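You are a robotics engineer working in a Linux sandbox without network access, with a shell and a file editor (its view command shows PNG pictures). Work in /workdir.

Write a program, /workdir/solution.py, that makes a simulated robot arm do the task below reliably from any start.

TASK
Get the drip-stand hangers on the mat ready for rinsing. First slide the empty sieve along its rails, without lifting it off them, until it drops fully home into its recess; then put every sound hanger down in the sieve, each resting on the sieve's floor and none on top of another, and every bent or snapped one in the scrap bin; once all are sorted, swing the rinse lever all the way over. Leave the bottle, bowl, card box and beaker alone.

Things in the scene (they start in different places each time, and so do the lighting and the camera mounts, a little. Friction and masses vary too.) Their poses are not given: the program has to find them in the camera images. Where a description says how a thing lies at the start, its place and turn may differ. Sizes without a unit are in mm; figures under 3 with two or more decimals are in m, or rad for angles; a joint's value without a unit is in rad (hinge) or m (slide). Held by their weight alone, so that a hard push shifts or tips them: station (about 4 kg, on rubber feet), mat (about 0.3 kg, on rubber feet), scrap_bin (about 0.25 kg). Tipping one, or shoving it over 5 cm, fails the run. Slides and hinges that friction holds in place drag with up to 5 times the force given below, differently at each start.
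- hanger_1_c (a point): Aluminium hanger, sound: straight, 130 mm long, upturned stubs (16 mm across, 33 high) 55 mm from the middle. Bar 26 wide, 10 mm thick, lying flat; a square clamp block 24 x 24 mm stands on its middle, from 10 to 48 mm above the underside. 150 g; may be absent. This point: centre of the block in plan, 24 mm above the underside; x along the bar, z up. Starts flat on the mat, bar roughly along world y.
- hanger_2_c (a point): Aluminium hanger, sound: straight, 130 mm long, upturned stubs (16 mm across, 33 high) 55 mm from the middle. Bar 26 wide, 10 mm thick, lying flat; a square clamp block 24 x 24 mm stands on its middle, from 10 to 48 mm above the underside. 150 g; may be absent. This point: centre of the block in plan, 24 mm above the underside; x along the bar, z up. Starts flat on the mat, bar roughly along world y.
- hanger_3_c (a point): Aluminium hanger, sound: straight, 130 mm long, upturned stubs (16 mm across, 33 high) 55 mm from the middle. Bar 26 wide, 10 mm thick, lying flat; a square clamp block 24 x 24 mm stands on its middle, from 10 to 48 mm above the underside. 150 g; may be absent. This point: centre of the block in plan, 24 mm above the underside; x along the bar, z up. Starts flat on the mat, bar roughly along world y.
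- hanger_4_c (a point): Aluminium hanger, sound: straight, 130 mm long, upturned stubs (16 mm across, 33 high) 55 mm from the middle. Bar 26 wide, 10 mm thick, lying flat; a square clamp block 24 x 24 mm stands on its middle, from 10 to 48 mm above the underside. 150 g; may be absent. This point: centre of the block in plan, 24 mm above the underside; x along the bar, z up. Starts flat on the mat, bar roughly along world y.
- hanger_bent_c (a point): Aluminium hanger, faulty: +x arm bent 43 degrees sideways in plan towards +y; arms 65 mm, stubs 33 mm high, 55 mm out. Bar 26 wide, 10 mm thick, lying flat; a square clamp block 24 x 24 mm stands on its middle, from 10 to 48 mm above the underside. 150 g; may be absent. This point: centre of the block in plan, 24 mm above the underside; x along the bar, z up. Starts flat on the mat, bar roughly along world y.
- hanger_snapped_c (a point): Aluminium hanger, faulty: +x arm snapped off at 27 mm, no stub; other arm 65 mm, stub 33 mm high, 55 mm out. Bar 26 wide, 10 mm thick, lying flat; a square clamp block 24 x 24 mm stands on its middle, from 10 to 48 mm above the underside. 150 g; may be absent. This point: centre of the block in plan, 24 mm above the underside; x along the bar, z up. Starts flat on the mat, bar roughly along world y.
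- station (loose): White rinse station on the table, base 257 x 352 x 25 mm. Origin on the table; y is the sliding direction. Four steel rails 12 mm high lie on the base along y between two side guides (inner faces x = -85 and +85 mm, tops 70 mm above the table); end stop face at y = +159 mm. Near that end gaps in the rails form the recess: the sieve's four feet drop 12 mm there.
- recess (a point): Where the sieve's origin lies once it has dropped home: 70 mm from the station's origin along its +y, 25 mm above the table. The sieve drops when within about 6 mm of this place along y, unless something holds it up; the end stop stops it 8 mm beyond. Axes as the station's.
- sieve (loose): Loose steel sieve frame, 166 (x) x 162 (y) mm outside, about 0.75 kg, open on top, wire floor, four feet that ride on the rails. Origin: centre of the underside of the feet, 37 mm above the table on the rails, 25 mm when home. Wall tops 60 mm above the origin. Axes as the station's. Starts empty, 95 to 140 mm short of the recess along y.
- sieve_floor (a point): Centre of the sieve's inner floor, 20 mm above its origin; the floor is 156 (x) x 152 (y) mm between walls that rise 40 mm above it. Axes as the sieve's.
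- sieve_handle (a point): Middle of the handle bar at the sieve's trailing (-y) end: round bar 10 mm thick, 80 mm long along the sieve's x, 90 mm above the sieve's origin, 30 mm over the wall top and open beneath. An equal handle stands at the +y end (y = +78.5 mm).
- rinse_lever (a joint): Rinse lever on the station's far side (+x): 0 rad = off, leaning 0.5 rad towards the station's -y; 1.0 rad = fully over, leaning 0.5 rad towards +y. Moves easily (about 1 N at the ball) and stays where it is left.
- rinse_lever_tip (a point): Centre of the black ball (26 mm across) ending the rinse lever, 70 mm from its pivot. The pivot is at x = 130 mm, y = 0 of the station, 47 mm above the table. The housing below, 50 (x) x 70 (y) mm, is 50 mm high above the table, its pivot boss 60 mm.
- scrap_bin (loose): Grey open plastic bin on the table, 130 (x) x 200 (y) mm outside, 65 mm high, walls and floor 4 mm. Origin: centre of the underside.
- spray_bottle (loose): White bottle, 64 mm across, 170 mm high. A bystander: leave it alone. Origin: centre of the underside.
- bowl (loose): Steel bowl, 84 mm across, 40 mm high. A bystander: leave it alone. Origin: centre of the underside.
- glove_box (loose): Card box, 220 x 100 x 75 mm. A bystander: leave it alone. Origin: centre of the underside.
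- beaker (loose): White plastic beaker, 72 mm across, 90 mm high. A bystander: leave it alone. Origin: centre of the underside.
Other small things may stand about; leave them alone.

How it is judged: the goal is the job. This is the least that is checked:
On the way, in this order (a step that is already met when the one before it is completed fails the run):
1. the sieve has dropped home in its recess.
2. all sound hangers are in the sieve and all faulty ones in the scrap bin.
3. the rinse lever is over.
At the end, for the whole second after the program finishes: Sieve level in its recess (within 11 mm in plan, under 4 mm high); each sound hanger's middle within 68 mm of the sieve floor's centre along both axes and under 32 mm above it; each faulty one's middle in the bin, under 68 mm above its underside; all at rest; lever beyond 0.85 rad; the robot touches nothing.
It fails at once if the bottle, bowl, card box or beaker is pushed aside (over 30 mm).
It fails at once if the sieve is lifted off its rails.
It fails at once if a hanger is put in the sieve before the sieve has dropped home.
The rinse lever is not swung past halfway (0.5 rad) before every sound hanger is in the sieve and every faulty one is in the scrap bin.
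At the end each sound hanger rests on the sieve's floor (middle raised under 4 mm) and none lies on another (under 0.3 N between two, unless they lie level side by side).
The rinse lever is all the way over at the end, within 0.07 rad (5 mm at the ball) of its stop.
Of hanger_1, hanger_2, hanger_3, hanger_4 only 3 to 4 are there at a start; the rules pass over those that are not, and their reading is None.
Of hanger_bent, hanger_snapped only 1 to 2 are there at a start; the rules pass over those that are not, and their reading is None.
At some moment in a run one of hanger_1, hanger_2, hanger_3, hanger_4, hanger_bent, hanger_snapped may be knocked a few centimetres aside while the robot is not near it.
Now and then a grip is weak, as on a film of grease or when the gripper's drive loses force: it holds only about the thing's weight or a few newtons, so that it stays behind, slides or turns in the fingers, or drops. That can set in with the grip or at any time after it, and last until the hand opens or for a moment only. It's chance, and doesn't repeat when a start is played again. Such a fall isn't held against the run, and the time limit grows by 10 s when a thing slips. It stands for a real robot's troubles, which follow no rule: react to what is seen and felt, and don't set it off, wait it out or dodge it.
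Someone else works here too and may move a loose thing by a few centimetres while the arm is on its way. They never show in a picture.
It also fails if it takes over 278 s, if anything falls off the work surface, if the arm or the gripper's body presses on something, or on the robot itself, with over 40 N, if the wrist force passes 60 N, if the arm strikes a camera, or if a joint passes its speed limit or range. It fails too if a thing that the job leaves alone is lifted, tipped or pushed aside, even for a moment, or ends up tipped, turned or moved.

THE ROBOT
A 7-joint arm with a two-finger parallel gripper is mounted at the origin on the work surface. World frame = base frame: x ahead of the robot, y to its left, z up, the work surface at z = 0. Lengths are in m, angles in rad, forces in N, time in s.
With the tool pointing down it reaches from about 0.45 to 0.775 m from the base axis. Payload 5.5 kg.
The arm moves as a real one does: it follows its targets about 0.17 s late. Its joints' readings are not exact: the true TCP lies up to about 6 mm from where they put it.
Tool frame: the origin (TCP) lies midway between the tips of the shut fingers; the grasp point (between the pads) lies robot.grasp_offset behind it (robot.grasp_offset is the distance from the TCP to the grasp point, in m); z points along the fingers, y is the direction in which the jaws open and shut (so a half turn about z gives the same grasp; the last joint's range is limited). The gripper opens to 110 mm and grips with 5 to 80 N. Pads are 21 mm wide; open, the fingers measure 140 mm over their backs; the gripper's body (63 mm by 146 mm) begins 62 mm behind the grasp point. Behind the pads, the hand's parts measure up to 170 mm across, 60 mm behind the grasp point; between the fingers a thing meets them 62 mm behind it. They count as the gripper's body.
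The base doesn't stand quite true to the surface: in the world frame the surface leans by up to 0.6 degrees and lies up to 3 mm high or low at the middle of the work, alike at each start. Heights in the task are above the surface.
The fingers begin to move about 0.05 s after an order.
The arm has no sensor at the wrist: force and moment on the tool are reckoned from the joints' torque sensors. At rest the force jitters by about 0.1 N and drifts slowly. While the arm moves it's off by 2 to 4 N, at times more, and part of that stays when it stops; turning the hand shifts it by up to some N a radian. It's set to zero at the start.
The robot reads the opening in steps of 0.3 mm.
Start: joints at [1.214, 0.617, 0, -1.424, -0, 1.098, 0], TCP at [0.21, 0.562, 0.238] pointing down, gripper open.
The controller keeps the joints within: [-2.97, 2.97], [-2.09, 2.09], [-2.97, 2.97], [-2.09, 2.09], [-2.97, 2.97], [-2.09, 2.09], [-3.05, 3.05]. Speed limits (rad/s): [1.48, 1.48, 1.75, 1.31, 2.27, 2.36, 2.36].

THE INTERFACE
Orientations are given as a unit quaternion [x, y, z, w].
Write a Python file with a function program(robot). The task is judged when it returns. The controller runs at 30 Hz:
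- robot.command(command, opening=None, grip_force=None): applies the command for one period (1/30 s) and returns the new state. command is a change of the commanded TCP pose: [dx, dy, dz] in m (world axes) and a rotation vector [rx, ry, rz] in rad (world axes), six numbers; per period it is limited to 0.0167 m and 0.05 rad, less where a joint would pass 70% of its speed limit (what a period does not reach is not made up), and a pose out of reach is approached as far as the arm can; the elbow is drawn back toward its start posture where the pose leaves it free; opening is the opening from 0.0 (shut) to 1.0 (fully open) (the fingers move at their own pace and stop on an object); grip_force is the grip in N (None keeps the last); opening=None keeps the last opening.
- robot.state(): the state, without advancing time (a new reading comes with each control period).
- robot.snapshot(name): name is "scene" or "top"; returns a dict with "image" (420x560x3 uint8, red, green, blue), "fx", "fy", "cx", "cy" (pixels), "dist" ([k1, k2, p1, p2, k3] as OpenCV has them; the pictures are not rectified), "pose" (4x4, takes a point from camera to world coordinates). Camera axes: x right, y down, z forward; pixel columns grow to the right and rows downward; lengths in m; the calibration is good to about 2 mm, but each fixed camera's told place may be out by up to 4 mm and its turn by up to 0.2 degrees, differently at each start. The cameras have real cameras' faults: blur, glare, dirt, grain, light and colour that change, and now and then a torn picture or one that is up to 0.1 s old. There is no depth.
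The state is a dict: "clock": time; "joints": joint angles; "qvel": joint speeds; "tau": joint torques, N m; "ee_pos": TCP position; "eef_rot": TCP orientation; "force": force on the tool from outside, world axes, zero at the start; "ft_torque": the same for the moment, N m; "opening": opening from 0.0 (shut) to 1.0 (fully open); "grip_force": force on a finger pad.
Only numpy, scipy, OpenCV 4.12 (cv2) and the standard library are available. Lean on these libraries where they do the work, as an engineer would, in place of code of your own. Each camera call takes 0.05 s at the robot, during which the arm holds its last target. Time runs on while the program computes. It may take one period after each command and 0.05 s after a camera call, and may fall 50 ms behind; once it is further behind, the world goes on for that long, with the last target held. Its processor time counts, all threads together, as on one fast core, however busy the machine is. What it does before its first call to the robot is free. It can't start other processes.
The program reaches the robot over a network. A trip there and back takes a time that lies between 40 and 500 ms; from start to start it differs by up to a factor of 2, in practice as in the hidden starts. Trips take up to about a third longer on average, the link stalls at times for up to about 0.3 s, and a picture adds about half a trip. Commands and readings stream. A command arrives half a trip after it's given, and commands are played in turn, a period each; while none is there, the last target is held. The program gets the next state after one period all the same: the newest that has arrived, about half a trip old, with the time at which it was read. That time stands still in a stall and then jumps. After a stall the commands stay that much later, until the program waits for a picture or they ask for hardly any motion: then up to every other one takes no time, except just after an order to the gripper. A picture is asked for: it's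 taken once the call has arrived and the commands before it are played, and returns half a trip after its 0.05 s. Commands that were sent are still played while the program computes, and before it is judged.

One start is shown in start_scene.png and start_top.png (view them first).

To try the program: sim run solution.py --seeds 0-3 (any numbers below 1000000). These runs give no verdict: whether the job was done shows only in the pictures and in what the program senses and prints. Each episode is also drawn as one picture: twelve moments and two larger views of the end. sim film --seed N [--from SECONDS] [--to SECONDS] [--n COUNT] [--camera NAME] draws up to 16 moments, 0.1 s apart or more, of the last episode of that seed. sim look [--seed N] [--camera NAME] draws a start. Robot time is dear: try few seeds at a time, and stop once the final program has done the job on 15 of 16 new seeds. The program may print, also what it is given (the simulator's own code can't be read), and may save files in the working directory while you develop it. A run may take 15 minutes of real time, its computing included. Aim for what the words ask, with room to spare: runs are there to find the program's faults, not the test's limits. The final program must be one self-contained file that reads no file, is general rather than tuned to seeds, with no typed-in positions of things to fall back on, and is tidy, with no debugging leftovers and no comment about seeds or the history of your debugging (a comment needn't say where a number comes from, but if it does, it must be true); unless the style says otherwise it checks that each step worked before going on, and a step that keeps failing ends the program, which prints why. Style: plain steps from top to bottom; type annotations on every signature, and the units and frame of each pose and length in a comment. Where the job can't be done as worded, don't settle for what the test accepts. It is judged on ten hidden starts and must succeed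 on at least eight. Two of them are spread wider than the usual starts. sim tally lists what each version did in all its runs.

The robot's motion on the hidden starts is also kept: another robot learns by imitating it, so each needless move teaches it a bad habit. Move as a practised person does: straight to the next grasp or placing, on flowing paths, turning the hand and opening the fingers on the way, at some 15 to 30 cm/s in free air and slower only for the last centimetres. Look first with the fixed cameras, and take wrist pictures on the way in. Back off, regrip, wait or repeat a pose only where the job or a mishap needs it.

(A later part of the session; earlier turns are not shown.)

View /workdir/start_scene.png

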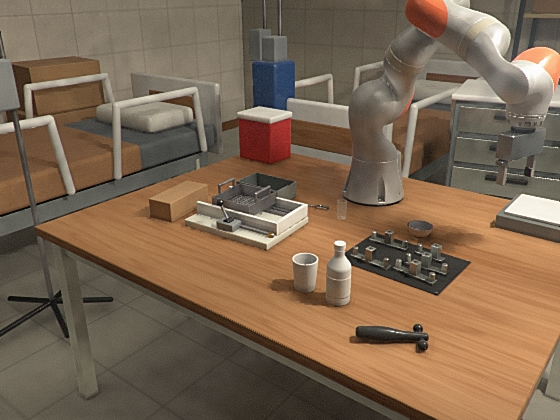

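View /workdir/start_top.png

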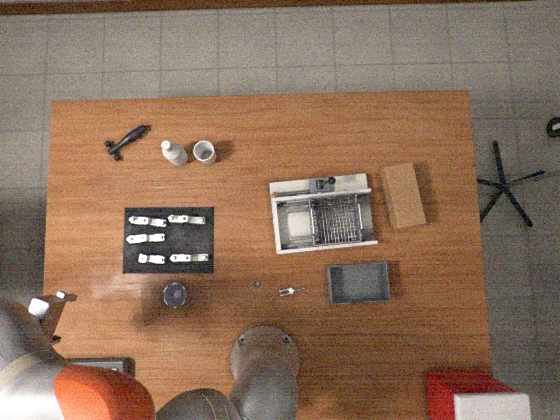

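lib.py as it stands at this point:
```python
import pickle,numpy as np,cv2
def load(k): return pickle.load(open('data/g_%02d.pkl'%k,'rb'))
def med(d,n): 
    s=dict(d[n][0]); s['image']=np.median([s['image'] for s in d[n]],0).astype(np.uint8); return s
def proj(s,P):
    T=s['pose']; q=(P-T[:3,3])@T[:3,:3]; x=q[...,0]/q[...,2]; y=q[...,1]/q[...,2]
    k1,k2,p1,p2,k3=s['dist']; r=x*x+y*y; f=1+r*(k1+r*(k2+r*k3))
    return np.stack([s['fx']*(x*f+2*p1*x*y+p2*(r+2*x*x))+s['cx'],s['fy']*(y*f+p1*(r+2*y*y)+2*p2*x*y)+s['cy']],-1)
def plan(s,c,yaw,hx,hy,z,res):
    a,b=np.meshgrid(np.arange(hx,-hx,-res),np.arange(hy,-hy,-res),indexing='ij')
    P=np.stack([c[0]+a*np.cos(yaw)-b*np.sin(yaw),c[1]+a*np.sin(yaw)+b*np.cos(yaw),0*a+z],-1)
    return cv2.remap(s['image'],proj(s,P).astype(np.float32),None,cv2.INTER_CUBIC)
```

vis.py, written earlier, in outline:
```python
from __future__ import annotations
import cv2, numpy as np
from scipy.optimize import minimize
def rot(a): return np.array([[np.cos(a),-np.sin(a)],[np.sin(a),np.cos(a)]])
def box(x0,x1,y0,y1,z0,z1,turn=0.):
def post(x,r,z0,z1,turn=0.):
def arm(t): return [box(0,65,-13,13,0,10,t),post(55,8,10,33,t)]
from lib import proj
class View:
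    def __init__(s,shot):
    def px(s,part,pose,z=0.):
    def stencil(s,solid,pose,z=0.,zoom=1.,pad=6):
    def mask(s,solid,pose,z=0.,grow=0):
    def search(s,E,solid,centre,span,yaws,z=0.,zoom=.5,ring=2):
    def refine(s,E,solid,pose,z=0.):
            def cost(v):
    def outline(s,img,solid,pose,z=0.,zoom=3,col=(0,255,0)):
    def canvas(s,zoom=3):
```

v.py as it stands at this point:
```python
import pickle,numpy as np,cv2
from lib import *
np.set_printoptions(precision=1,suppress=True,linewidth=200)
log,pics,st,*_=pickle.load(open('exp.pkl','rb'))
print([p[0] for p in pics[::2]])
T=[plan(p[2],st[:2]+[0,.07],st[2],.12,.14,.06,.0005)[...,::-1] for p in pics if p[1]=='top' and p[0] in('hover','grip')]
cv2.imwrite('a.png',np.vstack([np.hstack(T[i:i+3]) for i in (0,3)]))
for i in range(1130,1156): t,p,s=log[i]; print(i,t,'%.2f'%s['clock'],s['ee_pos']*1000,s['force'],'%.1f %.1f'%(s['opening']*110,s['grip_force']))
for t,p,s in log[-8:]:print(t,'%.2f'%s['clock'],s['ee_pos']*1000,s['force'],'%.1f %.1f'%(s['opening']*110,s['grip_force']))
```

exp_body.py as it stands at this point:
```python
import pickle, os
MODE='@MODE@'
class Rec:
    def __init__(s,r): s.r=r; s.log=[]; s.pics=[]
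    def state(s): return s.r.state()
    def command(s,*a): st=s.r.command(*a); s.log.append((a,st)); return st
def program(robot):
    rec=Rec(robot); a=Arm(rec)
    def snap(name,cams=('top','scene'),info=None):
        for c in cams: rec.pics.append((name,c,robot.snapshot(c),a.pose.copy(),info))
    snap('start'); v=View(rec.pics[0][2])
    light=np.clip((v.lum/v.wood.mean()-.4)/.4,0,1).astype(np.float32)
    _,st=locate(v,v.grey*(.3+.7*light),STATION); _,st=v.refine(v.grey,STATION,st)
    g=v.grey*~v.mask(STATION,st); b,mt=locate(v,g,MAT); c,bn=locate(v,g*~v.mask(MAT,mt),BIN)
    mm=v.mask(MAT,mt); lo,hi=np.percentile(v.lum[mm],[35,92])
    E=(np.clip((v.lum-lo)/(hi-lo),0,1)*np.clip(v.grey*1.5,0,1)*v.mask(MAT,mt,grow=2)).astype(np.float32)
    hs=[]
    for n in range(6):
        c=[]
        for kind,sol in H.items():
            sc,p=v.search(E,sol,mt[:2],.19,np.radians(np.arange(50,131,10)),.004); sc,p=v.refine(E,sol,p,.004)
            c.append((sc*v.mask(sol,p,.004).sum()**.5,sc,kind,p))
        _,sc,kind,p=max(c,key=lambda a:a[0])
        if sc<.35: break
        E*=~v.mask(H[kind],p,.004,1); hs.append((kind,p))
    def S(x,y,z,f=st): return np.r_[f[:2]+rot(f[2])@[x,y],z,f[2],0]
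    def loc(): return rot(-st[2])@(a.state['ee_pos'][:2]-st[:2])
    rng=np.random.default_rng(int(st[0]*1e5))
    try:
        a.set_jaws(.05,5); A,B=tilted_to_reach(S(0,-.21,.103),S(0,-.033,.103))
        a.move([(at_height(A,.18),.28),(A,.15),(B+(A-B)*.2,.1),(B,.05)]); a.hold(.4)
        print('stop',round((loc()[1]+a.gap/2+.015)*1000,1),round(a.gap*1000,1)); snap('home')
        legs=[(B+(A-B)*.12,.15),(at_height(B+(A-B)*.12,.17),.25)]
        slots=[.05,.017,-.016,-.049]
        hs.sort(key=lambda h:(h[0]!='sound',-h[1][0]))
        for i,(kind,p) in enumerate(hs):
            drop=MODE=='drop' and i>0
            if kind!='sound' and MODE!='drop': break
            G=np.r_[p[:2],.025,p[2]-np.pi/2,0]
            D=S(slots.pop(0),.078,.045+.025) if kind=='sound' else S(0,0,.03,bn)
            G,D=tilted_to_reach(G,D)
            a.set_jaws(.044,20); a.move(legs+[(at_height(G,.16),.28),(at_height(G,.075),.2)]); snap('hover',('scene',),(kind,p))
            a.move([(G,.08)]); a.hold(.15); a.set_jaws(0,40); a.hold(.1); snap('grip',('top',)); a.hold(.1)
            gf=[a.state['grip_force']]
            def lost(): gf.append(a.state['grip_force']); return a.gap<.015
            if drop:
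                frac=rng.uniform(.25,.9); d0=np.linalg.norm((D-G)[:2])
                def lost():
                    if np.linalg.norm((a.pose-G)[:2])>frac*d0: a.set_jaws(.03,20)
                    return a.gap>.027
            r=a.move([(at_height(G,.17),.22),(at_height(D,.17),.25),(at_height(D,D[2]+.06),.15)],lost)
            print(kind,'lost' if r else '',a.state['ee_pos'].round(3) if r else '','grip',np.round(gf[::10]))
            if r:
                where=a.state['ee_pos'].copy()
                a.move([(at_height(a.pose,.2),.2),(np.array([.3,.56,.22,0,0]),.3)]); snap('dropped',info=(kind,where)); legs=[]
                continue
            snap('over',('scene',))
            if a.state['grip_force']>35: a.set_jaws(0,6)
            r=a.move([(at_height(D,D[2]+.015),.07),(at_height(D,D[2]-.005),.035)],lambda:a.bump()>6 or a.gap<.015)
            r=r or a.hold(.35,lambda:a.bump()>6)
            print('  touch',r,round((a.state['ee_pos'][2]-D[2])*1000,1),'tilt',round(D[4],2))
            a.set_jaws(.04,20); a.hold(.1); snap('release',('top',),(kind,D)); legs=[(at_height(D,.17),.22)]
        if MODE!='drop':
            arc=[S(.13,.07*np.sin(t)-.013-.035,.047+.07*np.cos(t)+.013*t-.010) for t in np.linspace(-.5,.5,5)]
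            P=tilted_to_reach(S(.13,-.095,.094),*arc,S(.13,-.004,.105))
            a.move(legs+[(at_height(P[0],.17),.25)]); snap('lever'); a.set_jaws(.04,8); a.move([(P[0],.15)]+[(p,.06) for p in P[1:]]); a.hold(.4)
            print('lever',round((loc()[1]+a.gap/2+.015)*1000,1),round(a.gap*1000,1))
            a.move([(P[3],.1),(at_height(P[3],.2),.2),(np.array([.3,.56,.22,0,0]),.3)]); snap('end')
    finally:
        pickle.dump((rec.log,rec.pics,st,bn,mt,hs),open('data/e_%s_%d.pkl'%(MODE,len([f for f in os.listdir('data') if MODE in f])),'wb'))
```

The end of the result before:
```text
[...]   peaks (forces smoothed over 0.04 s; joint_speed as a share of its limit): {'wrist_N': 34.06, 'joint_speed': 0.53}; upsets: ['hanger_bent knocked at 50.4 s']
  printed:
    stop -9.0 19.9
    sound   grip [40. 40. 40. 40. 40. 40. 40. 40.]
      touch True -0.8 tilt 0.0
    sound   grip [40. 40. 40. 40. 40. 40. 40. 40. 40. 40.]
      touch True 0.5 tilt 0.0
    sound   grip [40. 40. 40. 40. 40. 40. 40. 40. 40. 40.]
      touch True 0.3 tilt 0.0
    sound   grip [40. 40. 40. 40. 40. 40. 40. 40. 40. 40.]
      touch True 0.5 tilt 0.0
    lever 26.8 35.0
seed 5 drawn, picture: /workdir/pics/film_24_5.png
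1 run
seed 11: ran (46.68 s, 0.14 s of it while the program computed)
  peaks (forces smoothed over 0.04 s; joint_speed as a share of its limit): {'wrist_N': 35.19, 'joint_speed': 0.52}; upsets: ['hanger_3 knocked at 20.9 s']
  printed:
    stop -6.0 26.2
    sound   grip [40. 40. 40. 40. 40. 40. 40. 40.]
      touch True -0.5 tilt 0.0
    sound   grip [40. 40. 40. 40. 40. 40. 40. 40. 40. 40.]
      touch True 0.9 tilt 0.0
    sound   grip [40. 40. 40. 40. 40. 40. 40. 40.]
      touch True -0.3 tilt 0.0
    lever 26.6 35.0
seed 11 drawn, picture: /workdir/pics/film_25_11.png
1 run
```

```bash
cd /workdir; cat > v.py <<'E'
import pickle,numpy as np,cv2
from lib import *
from vis import rot
np.set_printoptions(precision=1,suppress=True,linewidth=200)
rows=[]
for k in range(5):
    log,pics,st,*_=pickle.load(open(f'data/e_fill_{k}.pkl','rb'))
    P=[p for p in pics if p[1]=='top' and p[0] in('grip','end')]
    T=[plan(p[2],st[:2]+rot(st[2])@[0,.078],st[2],.09,.09,.05,.0005)[...,::-1] for p in P]
    rows.append(np.hstack((T+[T[0]*0]*3)[:5]))
    F=np.array([s['force'] for _,s in log]); n=np.linalg.norm(F,axis=1); print(k,[(round(log[i][1]['clock'],1),F[i]) for i in range(1,len(n)-1) if n[i]>21 and n[i]>=n[i-1:i+2].max()][:12])
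    if k==0:
        for a,s in log[150:235:2]+log[-190:-110:2]:
            print('%.2f'%s['clock'],rot(-st[2])@(s['ee_pos'][:2]-st[:2])*1000,'%.1f'%(s['ee_pos'][2]*1000),s['force'],'%.1f %.1f'%(s['opening']*110,s['grip_force']))
cv2.imwrite('a.png',np.vstack(rows))
E
python3 v.py
```

View /workdir/a.png

View /workdir/pics/film_23_15.png

```text
0 [(8.1, array([ -8.3, -43.1,  10.4]))]
5.63 [   0.1 -150.1] 103.0 [-1.7 -4.  -1. ] 49.9 0.5
5.72 [   0.1 -141.7] 103.0 [-1.3 -4.5 -0.6] 49.9 0.6
5.78 [   0.1 -135.9] 103.0 [-1.5 -4.3 -0.1] 49.9 0.6
5.84 [   0.1 -129.2] 103.0 [-2.  -4.2 -0.8] 49.9 0.6
5.92 [   0.1 -120.9] 103.0 [-2.6 -3.6 -0.7] 49.9 0.6
5.98 [   0.1 -115.1] 103.0 [-1.7 -4.1 -1.3] 49.9 0.6
6.05 [   0.1 -108.4] 103.0 [-2.1 -3.4 -1.2] 49.9 0.6
6.12 [   0.1 -101.7] 103.0 [-1.7 -3.6 -0.7] 49.9 0.6
6.17 [  0.1 -95.9] 103.0 [-1.1 -3.5 -1.2] 49.9 0.6
6.25 [  0.1 -88.5] 103.0 [-0.4 -4.1 -1.3] 49.9 0.5
6.31 [  0.1 -82.9] 103.0 [-0.4 -5.2 -1.6] 49.9 0.5
6.38 [  0.1 -77. ] 103.0 [-1.8 -3.5 -1.4] 49.9 0.5
6.45 [  0.1 -71.1] 103.0 [-2.7 -3.2 -1. ] 49.9 0.5
6.52 [  0.1 -66.5] 103.0 [-2.9 -4.2 -1.4] 49.9 0.5
6.58 [  0.1 -62.9] 103.0 [-1.5 -3.5 -0.9] 49.9 0.2
6.65 [  0.1 -58.6] 103.0 [-1.9 -1.8  0.1] 49.9 0.0
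6.72 [  0.1 -55.3] 103.0 [-1.2 -3.9 -1.5] 49.9 0.7
6.78 [  0.1 -52.3] 103.0 [-0.5 -4.2 -1.3] 49.9 0.6
6.86 [ -0.  -48.4] 103.0 [ -3.6 -12.1   0.2] 48.0 5.0
6.92 [ -0.  -45.8] 103.0 [ -3.3 -12.4  -0.7] 43.0 5.0
6.98 [ -0.  -42.7] 103.0 [ -3.3 -12.4   0.2] 36.7 5.0
7.06 [ -0.  -39.5] 103.0 [ -3.4 -12.7  -0.3] 30.3 5.0
7.12 [  0.  -37.5] 103.0 [ -3.8 -12.5  -0.3] 26.2 5.0
7.18 [  0.  -35.8] 103.1 [ -4.1 -12.    0.4] 22.9 5.0
7.25 [ -0.  -34.9] 103.0 [ -4.6 -12.2   0.1] 21.0 5.0
7.33 [ -0.  -34.2] 103.0 [ -4.5 -12.1  -0. ] 19.6 5.0
7.38 [ -0.  -34.1] 103.0 [ -4.2 -11.9  -0.2] 19.3 5.0
7.45 [ -0.  -33.9] 103.0 [ -4.2 -11.9  -0.3] 19.0 5.0
7.52 [ -0.  -33.8] 103.0 [ -4.2 -11.9  -0.4] 18.8 5.0
8.01 [ -0.  -33.8] 103.0 [ -4.2 -12.1  -0.2] 18.5 5.0
8.07 [  0.  -34.3] 103.1 [ -8.3 -43.1  10.4] 23.7 19.8
8.15 [  0.2 -34.2] 103.2 [ -1.8 -11.3   3. ] 40.3 6.1
8.21 [  0.2 -34.1] 103.2 [ -3.4 -19.    2.8] 42.7 8.7
8.28 [  0.2 -34.7] 103.2 [ -3.1 -14.    2.3] 43.6 6.2
8.34 [  0.1 -35.3] 103.2 [-1.8 -1.1 -0.3] 43.8 0.2
8.41 [  0.  -37.1] 103.6 [-1.3  0.2 -0.8] 43.8 0.0
8.47 [  0.  -40.6] 105.5 [-0.7 -0.3 -1.4] 44.1 0.0
8.54 [ -0.1 -44.7] 109.8 [-1.9 -1.3 -3.4] 44.1 0.0
8.61 [ -0.  -48.4] 117.1 [-1.4 -2.1 -2.4] 44.1 0.0
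8.67 [  0.1 -50.3] 125.9 [-1.3 -2.2 -2. ] 44.1 0.0
8.73 [  0.5 -50.2] 137.2 [-1.3 -3.  -2.1] 44.1 0.0
8.81 [  1.3 -46.2] 149.4 [-1.  -5.2  0.5] 44.1 0.0
8.88 [  2.3 -38.5] 157.7 [-0.9 -3.6  0.6] 44.1 0.0
39.59 [130.2 -95.1] 150.0 [-2.3 -2.1  1.7] 40.0 0.0
39.65 [130.2 -95.1] 142.0 [-1.1 -1.8  1.7] 40.0 0.0
39.73 [130.2 -95.1] 131.1 [-1.3 -1.7  0.6] 40.0 0.0
39.79 [130.2 -95.1] 121.3 [-2.6 -1.4  0.9] 40.0 0.0
39.86 [130.2 -94.8] 111.8 [-1.9 -0.2 -1.1] 40.0 0.0
39.92 [130.  -94.1] 104.7 [-1.7 -1.8 -0.8] 40.0 0.0
39.98 [129.9 -92.5] 99.0 [-1.8 -3.6  0.2] 40.0 0.0
40.05 [129.9 -89.8] 95.8 [-2.4 -3.  -0.5] 40.0 0.0
40.11 [130. -87.] 94.3 [-1.3 -2.5 -1.1] 40.0 0.0
40.18 [130. -83.] 93.7 [-1.2 -3.8 -0.6] 40.0 0.0
40.25 [130.  -79.5] 94.4 [-0.8 -3.6  0.4] 40.0 0.0
40.33 [130.  -75.2] 96.2 [-1.5 -5.3 -2.9] 40.0 1.6
40.38 [130.  -72.9] 97.5 [-1.5 -7.9  0.1] 40.0 2.7
40.46 [130.1 -69.3] 99.7 [-2.9 -9.4  4.4] 40.0 3.7
40.52 [130.2 -65.8] 101.5 [-3.5 -9.4  4.6] 40.0 3.5
40.59 [130.3 -62.4] 102.9 [-2.3 -8.6  4.8] 40.0 3.1
40.66 [130.3 -58.8] 104.1 [-1.8 -8.3  4.9] 40.0 3.2
40.73 [130.3 -55.2] 105.2 [-1.7 -8.4  3.7] 40.0 2.6
40.79 [130.3 -51.4] 106.2 [-1.3 -6.9  3.4] 40.0 2.4
40.87 [130.3 -47. ] 106.9 [-1.6 -6.8  3.5] 40.0 2.3
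40.92 [130.2 -43.5] 107.3 [-0.9 -6.   3. ] 40.0 2.2
40.99 [130.3 -39.6] 107.7 [-0.9 -6.2  2.9] 40.0 2.0
41.06 [130.2 -35.5] 107.8 [-1.1 -6.9  3.2] 40.0 1.9
41.12 [130.2 -31.5] 107.7 [-1.7 -7.5  4. ] 40.0 1.8
41.20 [130.2 -27.1] 107.2 [-1.5 -6.4  3.1] 40.0 1.7
41.25 [130.2 -24.1] 106.8 [-1.1 -5.4  3.4] 40.0 1.7
41.33 [130.2 -19.7] 106.1 [-1.1 -6.   2.7] 40.0 1.6
41.39 [130.2 -15.7] 105.6 [-0.3 -6.8 -1.7] 40.0 2.0
41.46 [130.1 -12. ] 105.2 [-1.2 -7.5 -5.6] 40.0 2.6
41.52 [129.9  -8.8] 104.9 [-0.5 -8.5 -6.7] 40.0 2.9
41.59 [129.9  -7.2] 104.9 [ -1.4 -18.5  -5.4] 39.2 8.0
41.64 [129.9  -6.7] 104.9 [ -1.8 -18.7  -5.1] 38.1 8.0
41.72 [129.9  -6. ] 104.9 [ -2.  -18.6  -4.6] 36.7 8.0
41.79 [129.8  -5.7] 104.9 [ -2.2 -18.8  -4.7] 36.1 8.0
41.86 [129.9  -5.6] 104.9 [ -2.2 -19.   -4.7] 35.8 8.0
41.93 [129.9  -5.5] 104.9 [ -2.4 -18.8  -4.7] 35.8 8.0
42.00 [129.9  -5.5] 104.9 [ -2.5 -18.8  -4.6] 35.8 8.0
42.06 [129.9  -5.6] 104.9 [ -2.4 -18.7  -4.7] 35.8 8.0
42.13 [129.9  -5.9] 104.9 [ -2.8 -18.4  -4.7] 36.1 8.0
42.18 [129.9  -6.5] 104.9 [ -2.7 -17.8  -5.3] 37.5 8.0
1 [(8.6, array([ -1.7, -42.9,   9.7])), (8.8, array([  1.6, -25.5,   4. ])), (29.8, array([-7.4, -5.4, 23.1]))]
2 [(7.7, array([ -5.1, -42.2,  10.5])), (7.8, array([ -1.3, -28.8,   5.6])), (17.3, array([-5.9, -1.4, 45.8])), (25.4, array([-5. , -0.9, 45.8])), (33.6, array([-5.5, -1.8, 47.8]))]
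3 [(7.9, array([ -0.8, -40.5,   9.5])), (8.0, array([  3.1, -22.8,   3.7])), (25.3, array([-5.8, -2.4, 44.1])), (44.3, array([-3.8, -3.7, 44.8]))]
4 [(7.9, array([ -6.1, -39.1,  10. ])), (8.0, array([ -3.5, -21.2,   4.6]))]
```

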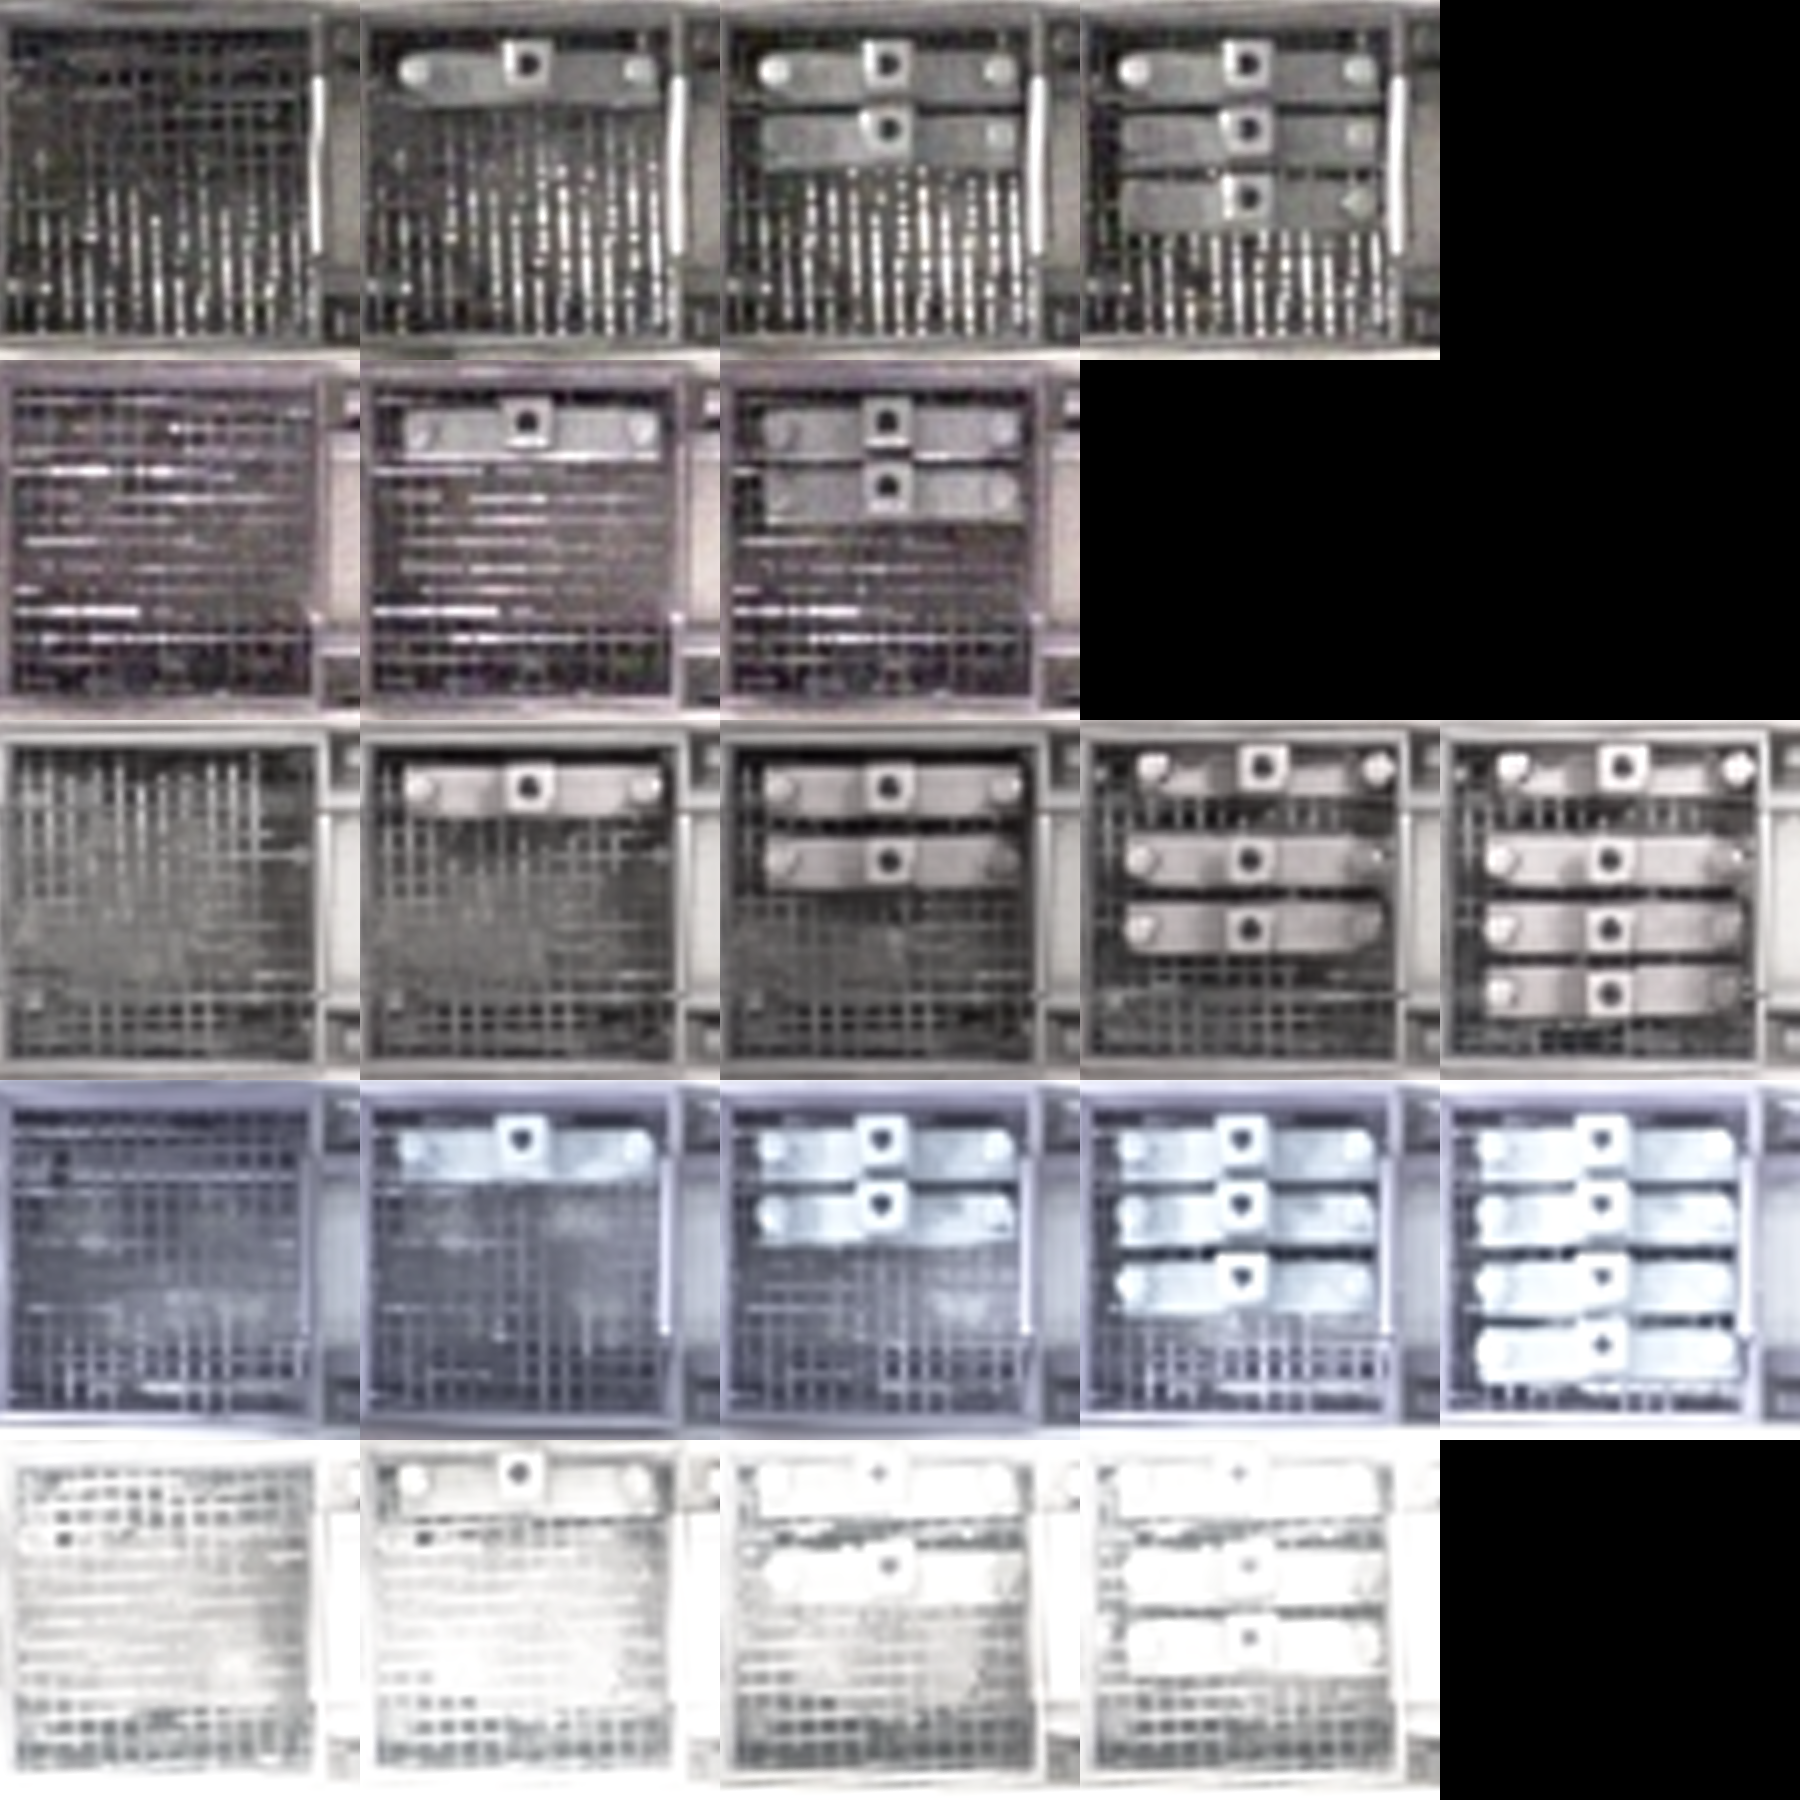

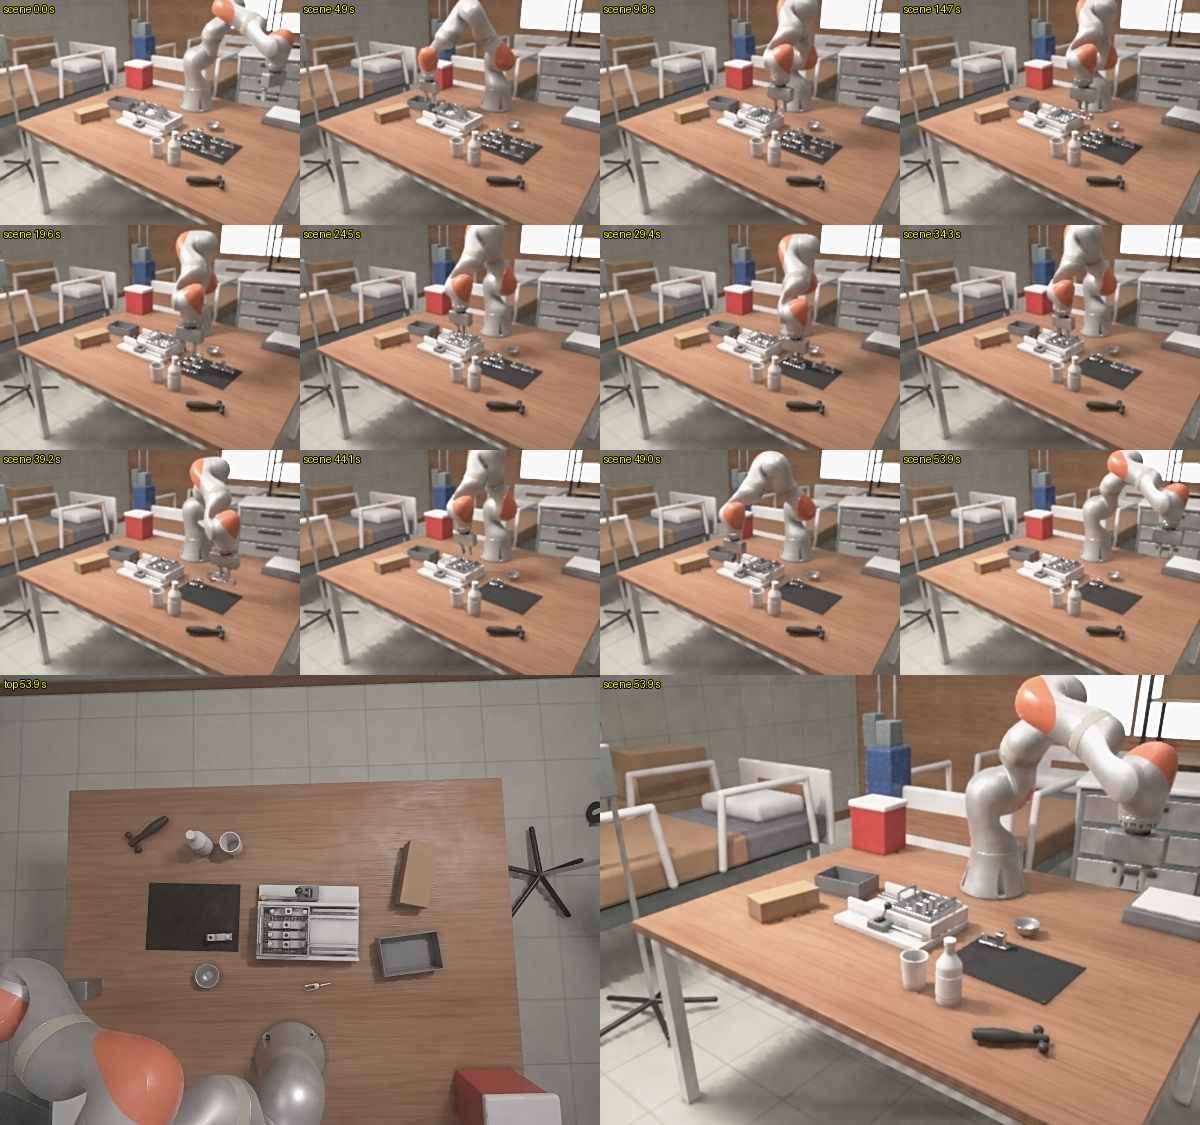

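```bash
cd /workdir; cat > v.py <<'E'
import pickle,numpy as np
np.set_printoptions(precision=1,suppress=True,linewidth=200)
log,pics,st,*_=pickle.load(open(f'data/e_fill_2.pkl','rb'))
for a,s in log:
    if 16.4<s['clock']<17.7 or 24.6<s['clock']<25.7: print('%.2f'%s['clock'],'%.1f'%(a[0][2]*1000),a[1:],'%.1f'%(s['ee_pos'][2]*1000),s['force'],'%.1f %.1f'%(s['opening']*110,s['grip_force']))
E
python3 v.py
python3 - <<'E'
s=open('/workdir/exp_body.py').read()
s=s.replace("legs=[(B+(A-B)*.12,.15),(at_height(B+(A-B)*.12,.17),.25)]","a.move([(B+(A-B)*.14,.1)]); legs=[(at_height(B+(A-B)*.14,.17),.25)]")
s=s.replace("a.set_jaws(.04,20); a.hold(.1)","a.set_jaws(.04,6); a.hold(.1)")
s=s.replace("        for i,(kind,p) in enumerate(hs):\n","        for i,(kind,p) in enumerate(hs):\n")
s=s.replace("a.move([(G,.08)]); a.hold(.15)","\n            if a.move([(at_height(G,.058),.08),(G,.013 if MODE=='drop' and i>1 else .08)],lambda:a.bump()>7 or a.state['grip_force']>2): legs=[(at_height(G,.17),.2)]; print('blocked'); continue\n            a.hold(.15)")
open('/workdir/exp_body.py','w').write(s)
E
cat > mk.sh <<'E'
(grep -v "from lib" vis.py; sed -n '/^def proj/,/^def plan/p' lib.py | head -n -1; echo "from scipy.spatial.transform import Rotation
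from collections import deque"; cat armpart.py; sed "s/@MODE@/$1/" exp_body.py) > exp.py
E
sh mk.sh drop; for s in 4 8 9 13; do sim run exp.py --seeds $s; done
```

```text
16.44 -2.3 (0.0, 6) 120.2 [-0.6 -2.4  0.8] 24.0 6.0
16.48 -2.3 (0.0, 6) 117.7 [-0.7 -2.1  0.5] 24.0 6.0
16.51 -2.3 (0.0, 6) 116.1 [-0.2 -2.4  0.8] 24.0 6.0
16.54 -2.3 (0.0, 6) 113.9 [ 0.6 -2.2  0.9] 24.0 6.0
16.57 -2.3 (0.0, 6) 111.7 [ 0.4 -2.9  0.2] 24.0 6.0
16.61 -2.3 (0.0, 6) 109.5 [-0.2 -2.5  0.9] 24.0 6.0
16.65 -2.3 (0.0, 6) 106.6 [ 0.9 -2.   1.8] 24.0 6.0
16.68 -2.2 (0.0, 6) 104.9 [ 0.7 -2.3  1.8] 24.0 6.0
16.71 -2.0 (0.0, 6) 102.6 [ 1.  -2.2  2. ] 24.0 6.0
16.75 -1.7 (0.0, 6) 99.7 [ 0.5 -2.4  1.6] 24.0 6.0
16.77 -1.4 (0.0, 6) 98.5 [ 0.9 -1.8  2. ] 24.0 6.0
16.82 -1.3 (0.0, 6) 95.1 [ 0.6 -2.3  1.5] 24.0 6.0
16.85 -1.2 (0.0, 6) 92.8 [ 1.3 -2.4  0.3] 24.0 6.0
16.88 -1.2 (0.0, 6) 90.7 [ 1.3 -2.8  0.4] 24.0 6.0
16.91 -1.2 (0.0, 6) 89.2 [ 1.6 -2.7 -0.1] 24.0 6.0
16.94 -1.2 (0.0, 6) 87.4 [ 0.6 -3.   0.2] 24.0 6.0
16.98 -1.2 (0.0, 6) 85.7 [ 0.1 -2.7  0.9] 24.0 6.0
17.01 -1.2 (0.0, 6) 84.1 [ 0.5 -2.3  1.1] 24.0 6.0
17.04 -1.2 (0.0, 6) 82.7 [ 1.  -1.7  1. ] 24.0 6.0
17.07 -1.2 (0.0, 6) 81.4 [ 0.8 -1.8  0.1] 24.0 6.0
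17.11 -1.2 (0.0, 6) 80.1 [ 0.  -1.8  0.3] 24.0 6.0
17.14 -1.2 (0.0, 6) 78.8 [ 0.4 -1.   3.9] 24.0 6.0
17.18 -1.2 (0.0, 6) 77.7 [-0.6 -1.4 14.1] 24.0 6.0
17.21 0.0 (0.36363636363636365, 20) 76.6 [-0.8 -1.8 15.2] 24.0 6.0
17.24 0.0 (0.36363636363636365, 20) 75.4 [ 0.3 -1.3 14.4] 24.0 6.0
17.27 0.0 (0.36363636363636365, 20) 74.5 [-5.9 -1.4 45.8] 23.7 20.2
17.46 0.0 (0.39999999999999997, 20) 69.8 [-0.2 -2.7  1.9] 39.2 0.0
17.49 0.2 (0.39999999999999997, 20) 69.6 [ 0.2 -2.9  1.9] 39.7 0.0
17.52 0.5 (0.39999999999999997, 20) 69.4 [ 0.2 -2.8  2. ] 39.7 0.0
17.56 0.9 (0.39999999999999997, 20) 69.3 [ 0.1 -2.9  2. ] 41.1 0.0
17.60 1.5 (0.39999999999999997, 20) 69.1 [-0.  -2.6  2. ] 42.7 0.0
17.62 2.3 (0.39999999999999997, 20) 69.2 [-0.  -2.6  1.7] 43.3 0.0
17.67 3.2 (0.39999999999999997, 20) 69.3 [ 0.  -2.4  1.5] 43.6 0.0
17.69 4.1 (0.39999999999999997, 20) 69.4 [ 0.3 -2.4  1.1] 43.8 0.0
24.62 -2.3 (0.0, 6) 109.5 [ 0.9 -2.1 -0.6] 24.0 6.0
24.65 -2.3 (0.0, 6) 107.2 [ 1.2 -2.1  0.2] 24.0 6.0
24.68 -2.2 (0.0, 6) 104.9 [ 0.9 -1.1  0.1] 24.0 6.0
24.73 -2.0 (0.0, 6) 102.0 [ 0.5 -1.5  0.1] 24.0 6.0
24.76 -1.7 (0.0, 6) 99.6 [ 0.6 -1.5  0.7] 24.0 6.0
24.77 -1.4 (0.0, 6) 98.5 [ 0.2 -2.   0.8] 24.0 6.0
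24.82 -1.3 (0.0, 6) 95.1 [ 0.4 -2.1 -0.1] 24.0 6.0
24.85 -1.2 (0.0, 6) 93.4 [ 0.3 -1.7 -0.1] 24.0 6.0
24.88 -1.2 (0.0, 6) 91.3 [ 1.2 -1.8  0.1] 24.0 6.0
24.92 -1.2 (0.0, 6) 89.3 [ 1.8 -2.   0.8] 24.0 6.0
24.95 -1.2 (0.0, 6) 87.4 [ 1.5 -2.6  0.5] 24.0 6.0
24.99 -1.2 (0.0, 6) 85.3 [ 1.2 -2.1  1. ] 24.0 6.0
25.02 -1.2 (0.0, 6) 84.1 [ 1.2 -1.7  0.9] 24.0 6.0
25.05 -1.2 (0.0, 6) 82.7 [ 1.1 -1.4  0.6] 24.0 6.0
25.09 -1.2 (0.0, 6) 81.0 [ 1.4 -1.4  0.2] 24.0 6.0
25.12 -1.2 (0.0, 6) 79.8 [ 1.7 -1.2  0.3] 24.0 6.0
25.15 -1.2 (0.0, 6) 78.8 [ 0.9 -1.9  0.5] 24.0 6.0
25.18 -1.2 (0.0, 6) 77.9 [ 1.6 -1.4  1.3] 24.0 6.0
25.22 -1.1 (0.0, 6) 76.4 [ 1.6 -1.1  0.6] 24.0 6.0
25.25 -1.0 (0.0, 6) 75.2 [ 1.5 -1.2  0.9] 24.0 6.0
25.28 -0.8 (0.0, 6) 74.0 [ 1.4 -0.2  4.4] 24.0 6.0
25.32 -0.6 (0.0, 6) 72.9 [-0.5 -1.2 14.9] 24.0 6.0
25.35 0.0 (0.36363636363636365, 20) 71.8 [-1.2 -1.6 14.8] 24.0 6.0
25.38 0.0 (0.36363636363636365, 20) 70.7 [-0.6 -1.7 14.4] 24.0 6.0
25.42 0.0 (0.36363636363636365, 20) 69.8 [-5.  -0.9 45.8] 24.0 20.1
25.61 0.0 (0.39999999999999997, 20) 66.0 [ 1.2 -2.4  1.7] 39.4 0.0
25.63 0.2 (0.39999999999999997, 20) 65.8 [ 0.8 -2.3  1.9] 39.7 0.0
25.68 0.5 (0.39999999999999997, 20) 65.7 [ 0.7 -2.1  2. ] 39.7 0.0
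seed 4: ran (73.77 s, 0.5 s of it while the program computed)
  peaks (forces smoothed over 0.04 s; joint_speed as a share of its limit): {'wrist_N': 11.28, 'joint_speed': 0.53}
  printed:
    stop -10.1 17.9
    sound   grip [40. 40. 40. 40. 40. 40. 40. 40.]
      touch True -0.5 tilt 0.0
    sound lost [0.562 0.286 0.17 ] grip [40.]
    sound lost [0.507 0.201 0.169] grip [40.]
    sound lost [0.516 0.076 0.17 ] grip [40.]
    snapped lost [ 0.371 -0.2    0.17 ] grip [40.]
    bent lost [ 0.355 -0.275  0.17 ] grip [40.]
seed 4 drawn, picture: /workdir/pics/film_26_4.png
1 run
seed 8: ran (76.27 s, 0.28 s of it while the program computed)
  peaks (forces smoothed over 0.04 s; joint_speed as a share of its limit): {'wrist_N': 11.89, 'joint_speed': 0.53}; upsets: ['hanger_bent knocked at 14.0 s', 'scrap_bin was moved 16 mm at 56.9 s']
  printed:
    stop -7.0 24.0
    sound   grip [40. 40. 40. 40. 40. 40. 40. 40.]
      touch True -0.8 tilt 0.0
    sound lost [0.5   0.118 0.17 ] grip [40.]
    sound lost [0.492 0.227 0.169] grip [40.]
    sound lost [0.435 0.13  0.17 ] grip [40.]
    snapped lost [ 0.346 -0.248  0.17 ] grip [40.]
    bent lost [ 0.332 -0.291  0.17 ] grip [0.]
seed 8 drawn, picture: /workdir/pics/film_27_8.png
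1 run
seed 9: ran (74.67 s, 0.33 s of it while the program computed)
  peaks (forces smoothed over 0.04 s; joint_speed as a share of its limit): {'wrist_N': 28.91, 'joint_speed': 0.53}; upsets: ['hanger_snapped knocked at 35.2 s', 'scrap_bin was moved 22 mm at 69.4 s']
  printed:
    stop -11.5 14.9
    sound   grip [40. 40. 40. 40. 40. 40. 40. 40. 40. 40.]
      touch True 0.6 tilt 0.0
    sound lost [0.527 0.041 0.17 ] grip [40.]
    sound lost [0.455 0.086 0.17 ] grip [40.]
    sound lost [0.413 0.208 0.17 ] grip [40.]
    bent lost [ 0.402 -0.099  0.17 ] grip [40.]
    snapped lost [ 0.378 -0.169  0.17 ] grip [0.]
seed 9 drawn, picture: /workdir/pics/film_28_9.png
1 run
seed 13: ran (63.25 s, 0.5 s of it while the program computed)
  peaks (forces smoothed over 0.04 s; joint_speed as a share of its limit): {'wrist_N': 12.6, 'joint_speed': 0.53}; upsets: ['scrap_bin was moved 32 mm at 4.0 s', 'hanger_1 knocked at 43.4 s']
  printed:
    stop -11.3 15.2
    sound   grip [40. 40. 40. 40. 40. 40. 40. 40. 40. 40.]
      touch True 0.4 tilt 0.0
    sound lost [0.518 0.125 0.17 ] grip [40.]
    sound lost [0.479 0.01  0.17 ] grip [40.]
    sound lost [0.443 0.098 0.17 ] grip [40.]
    bent lost [ 0.367 -0.191  0.17 ] grip [40.]
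seed 13 drawn, picture: /workdir/pics/film_29_13.png
1 run
```

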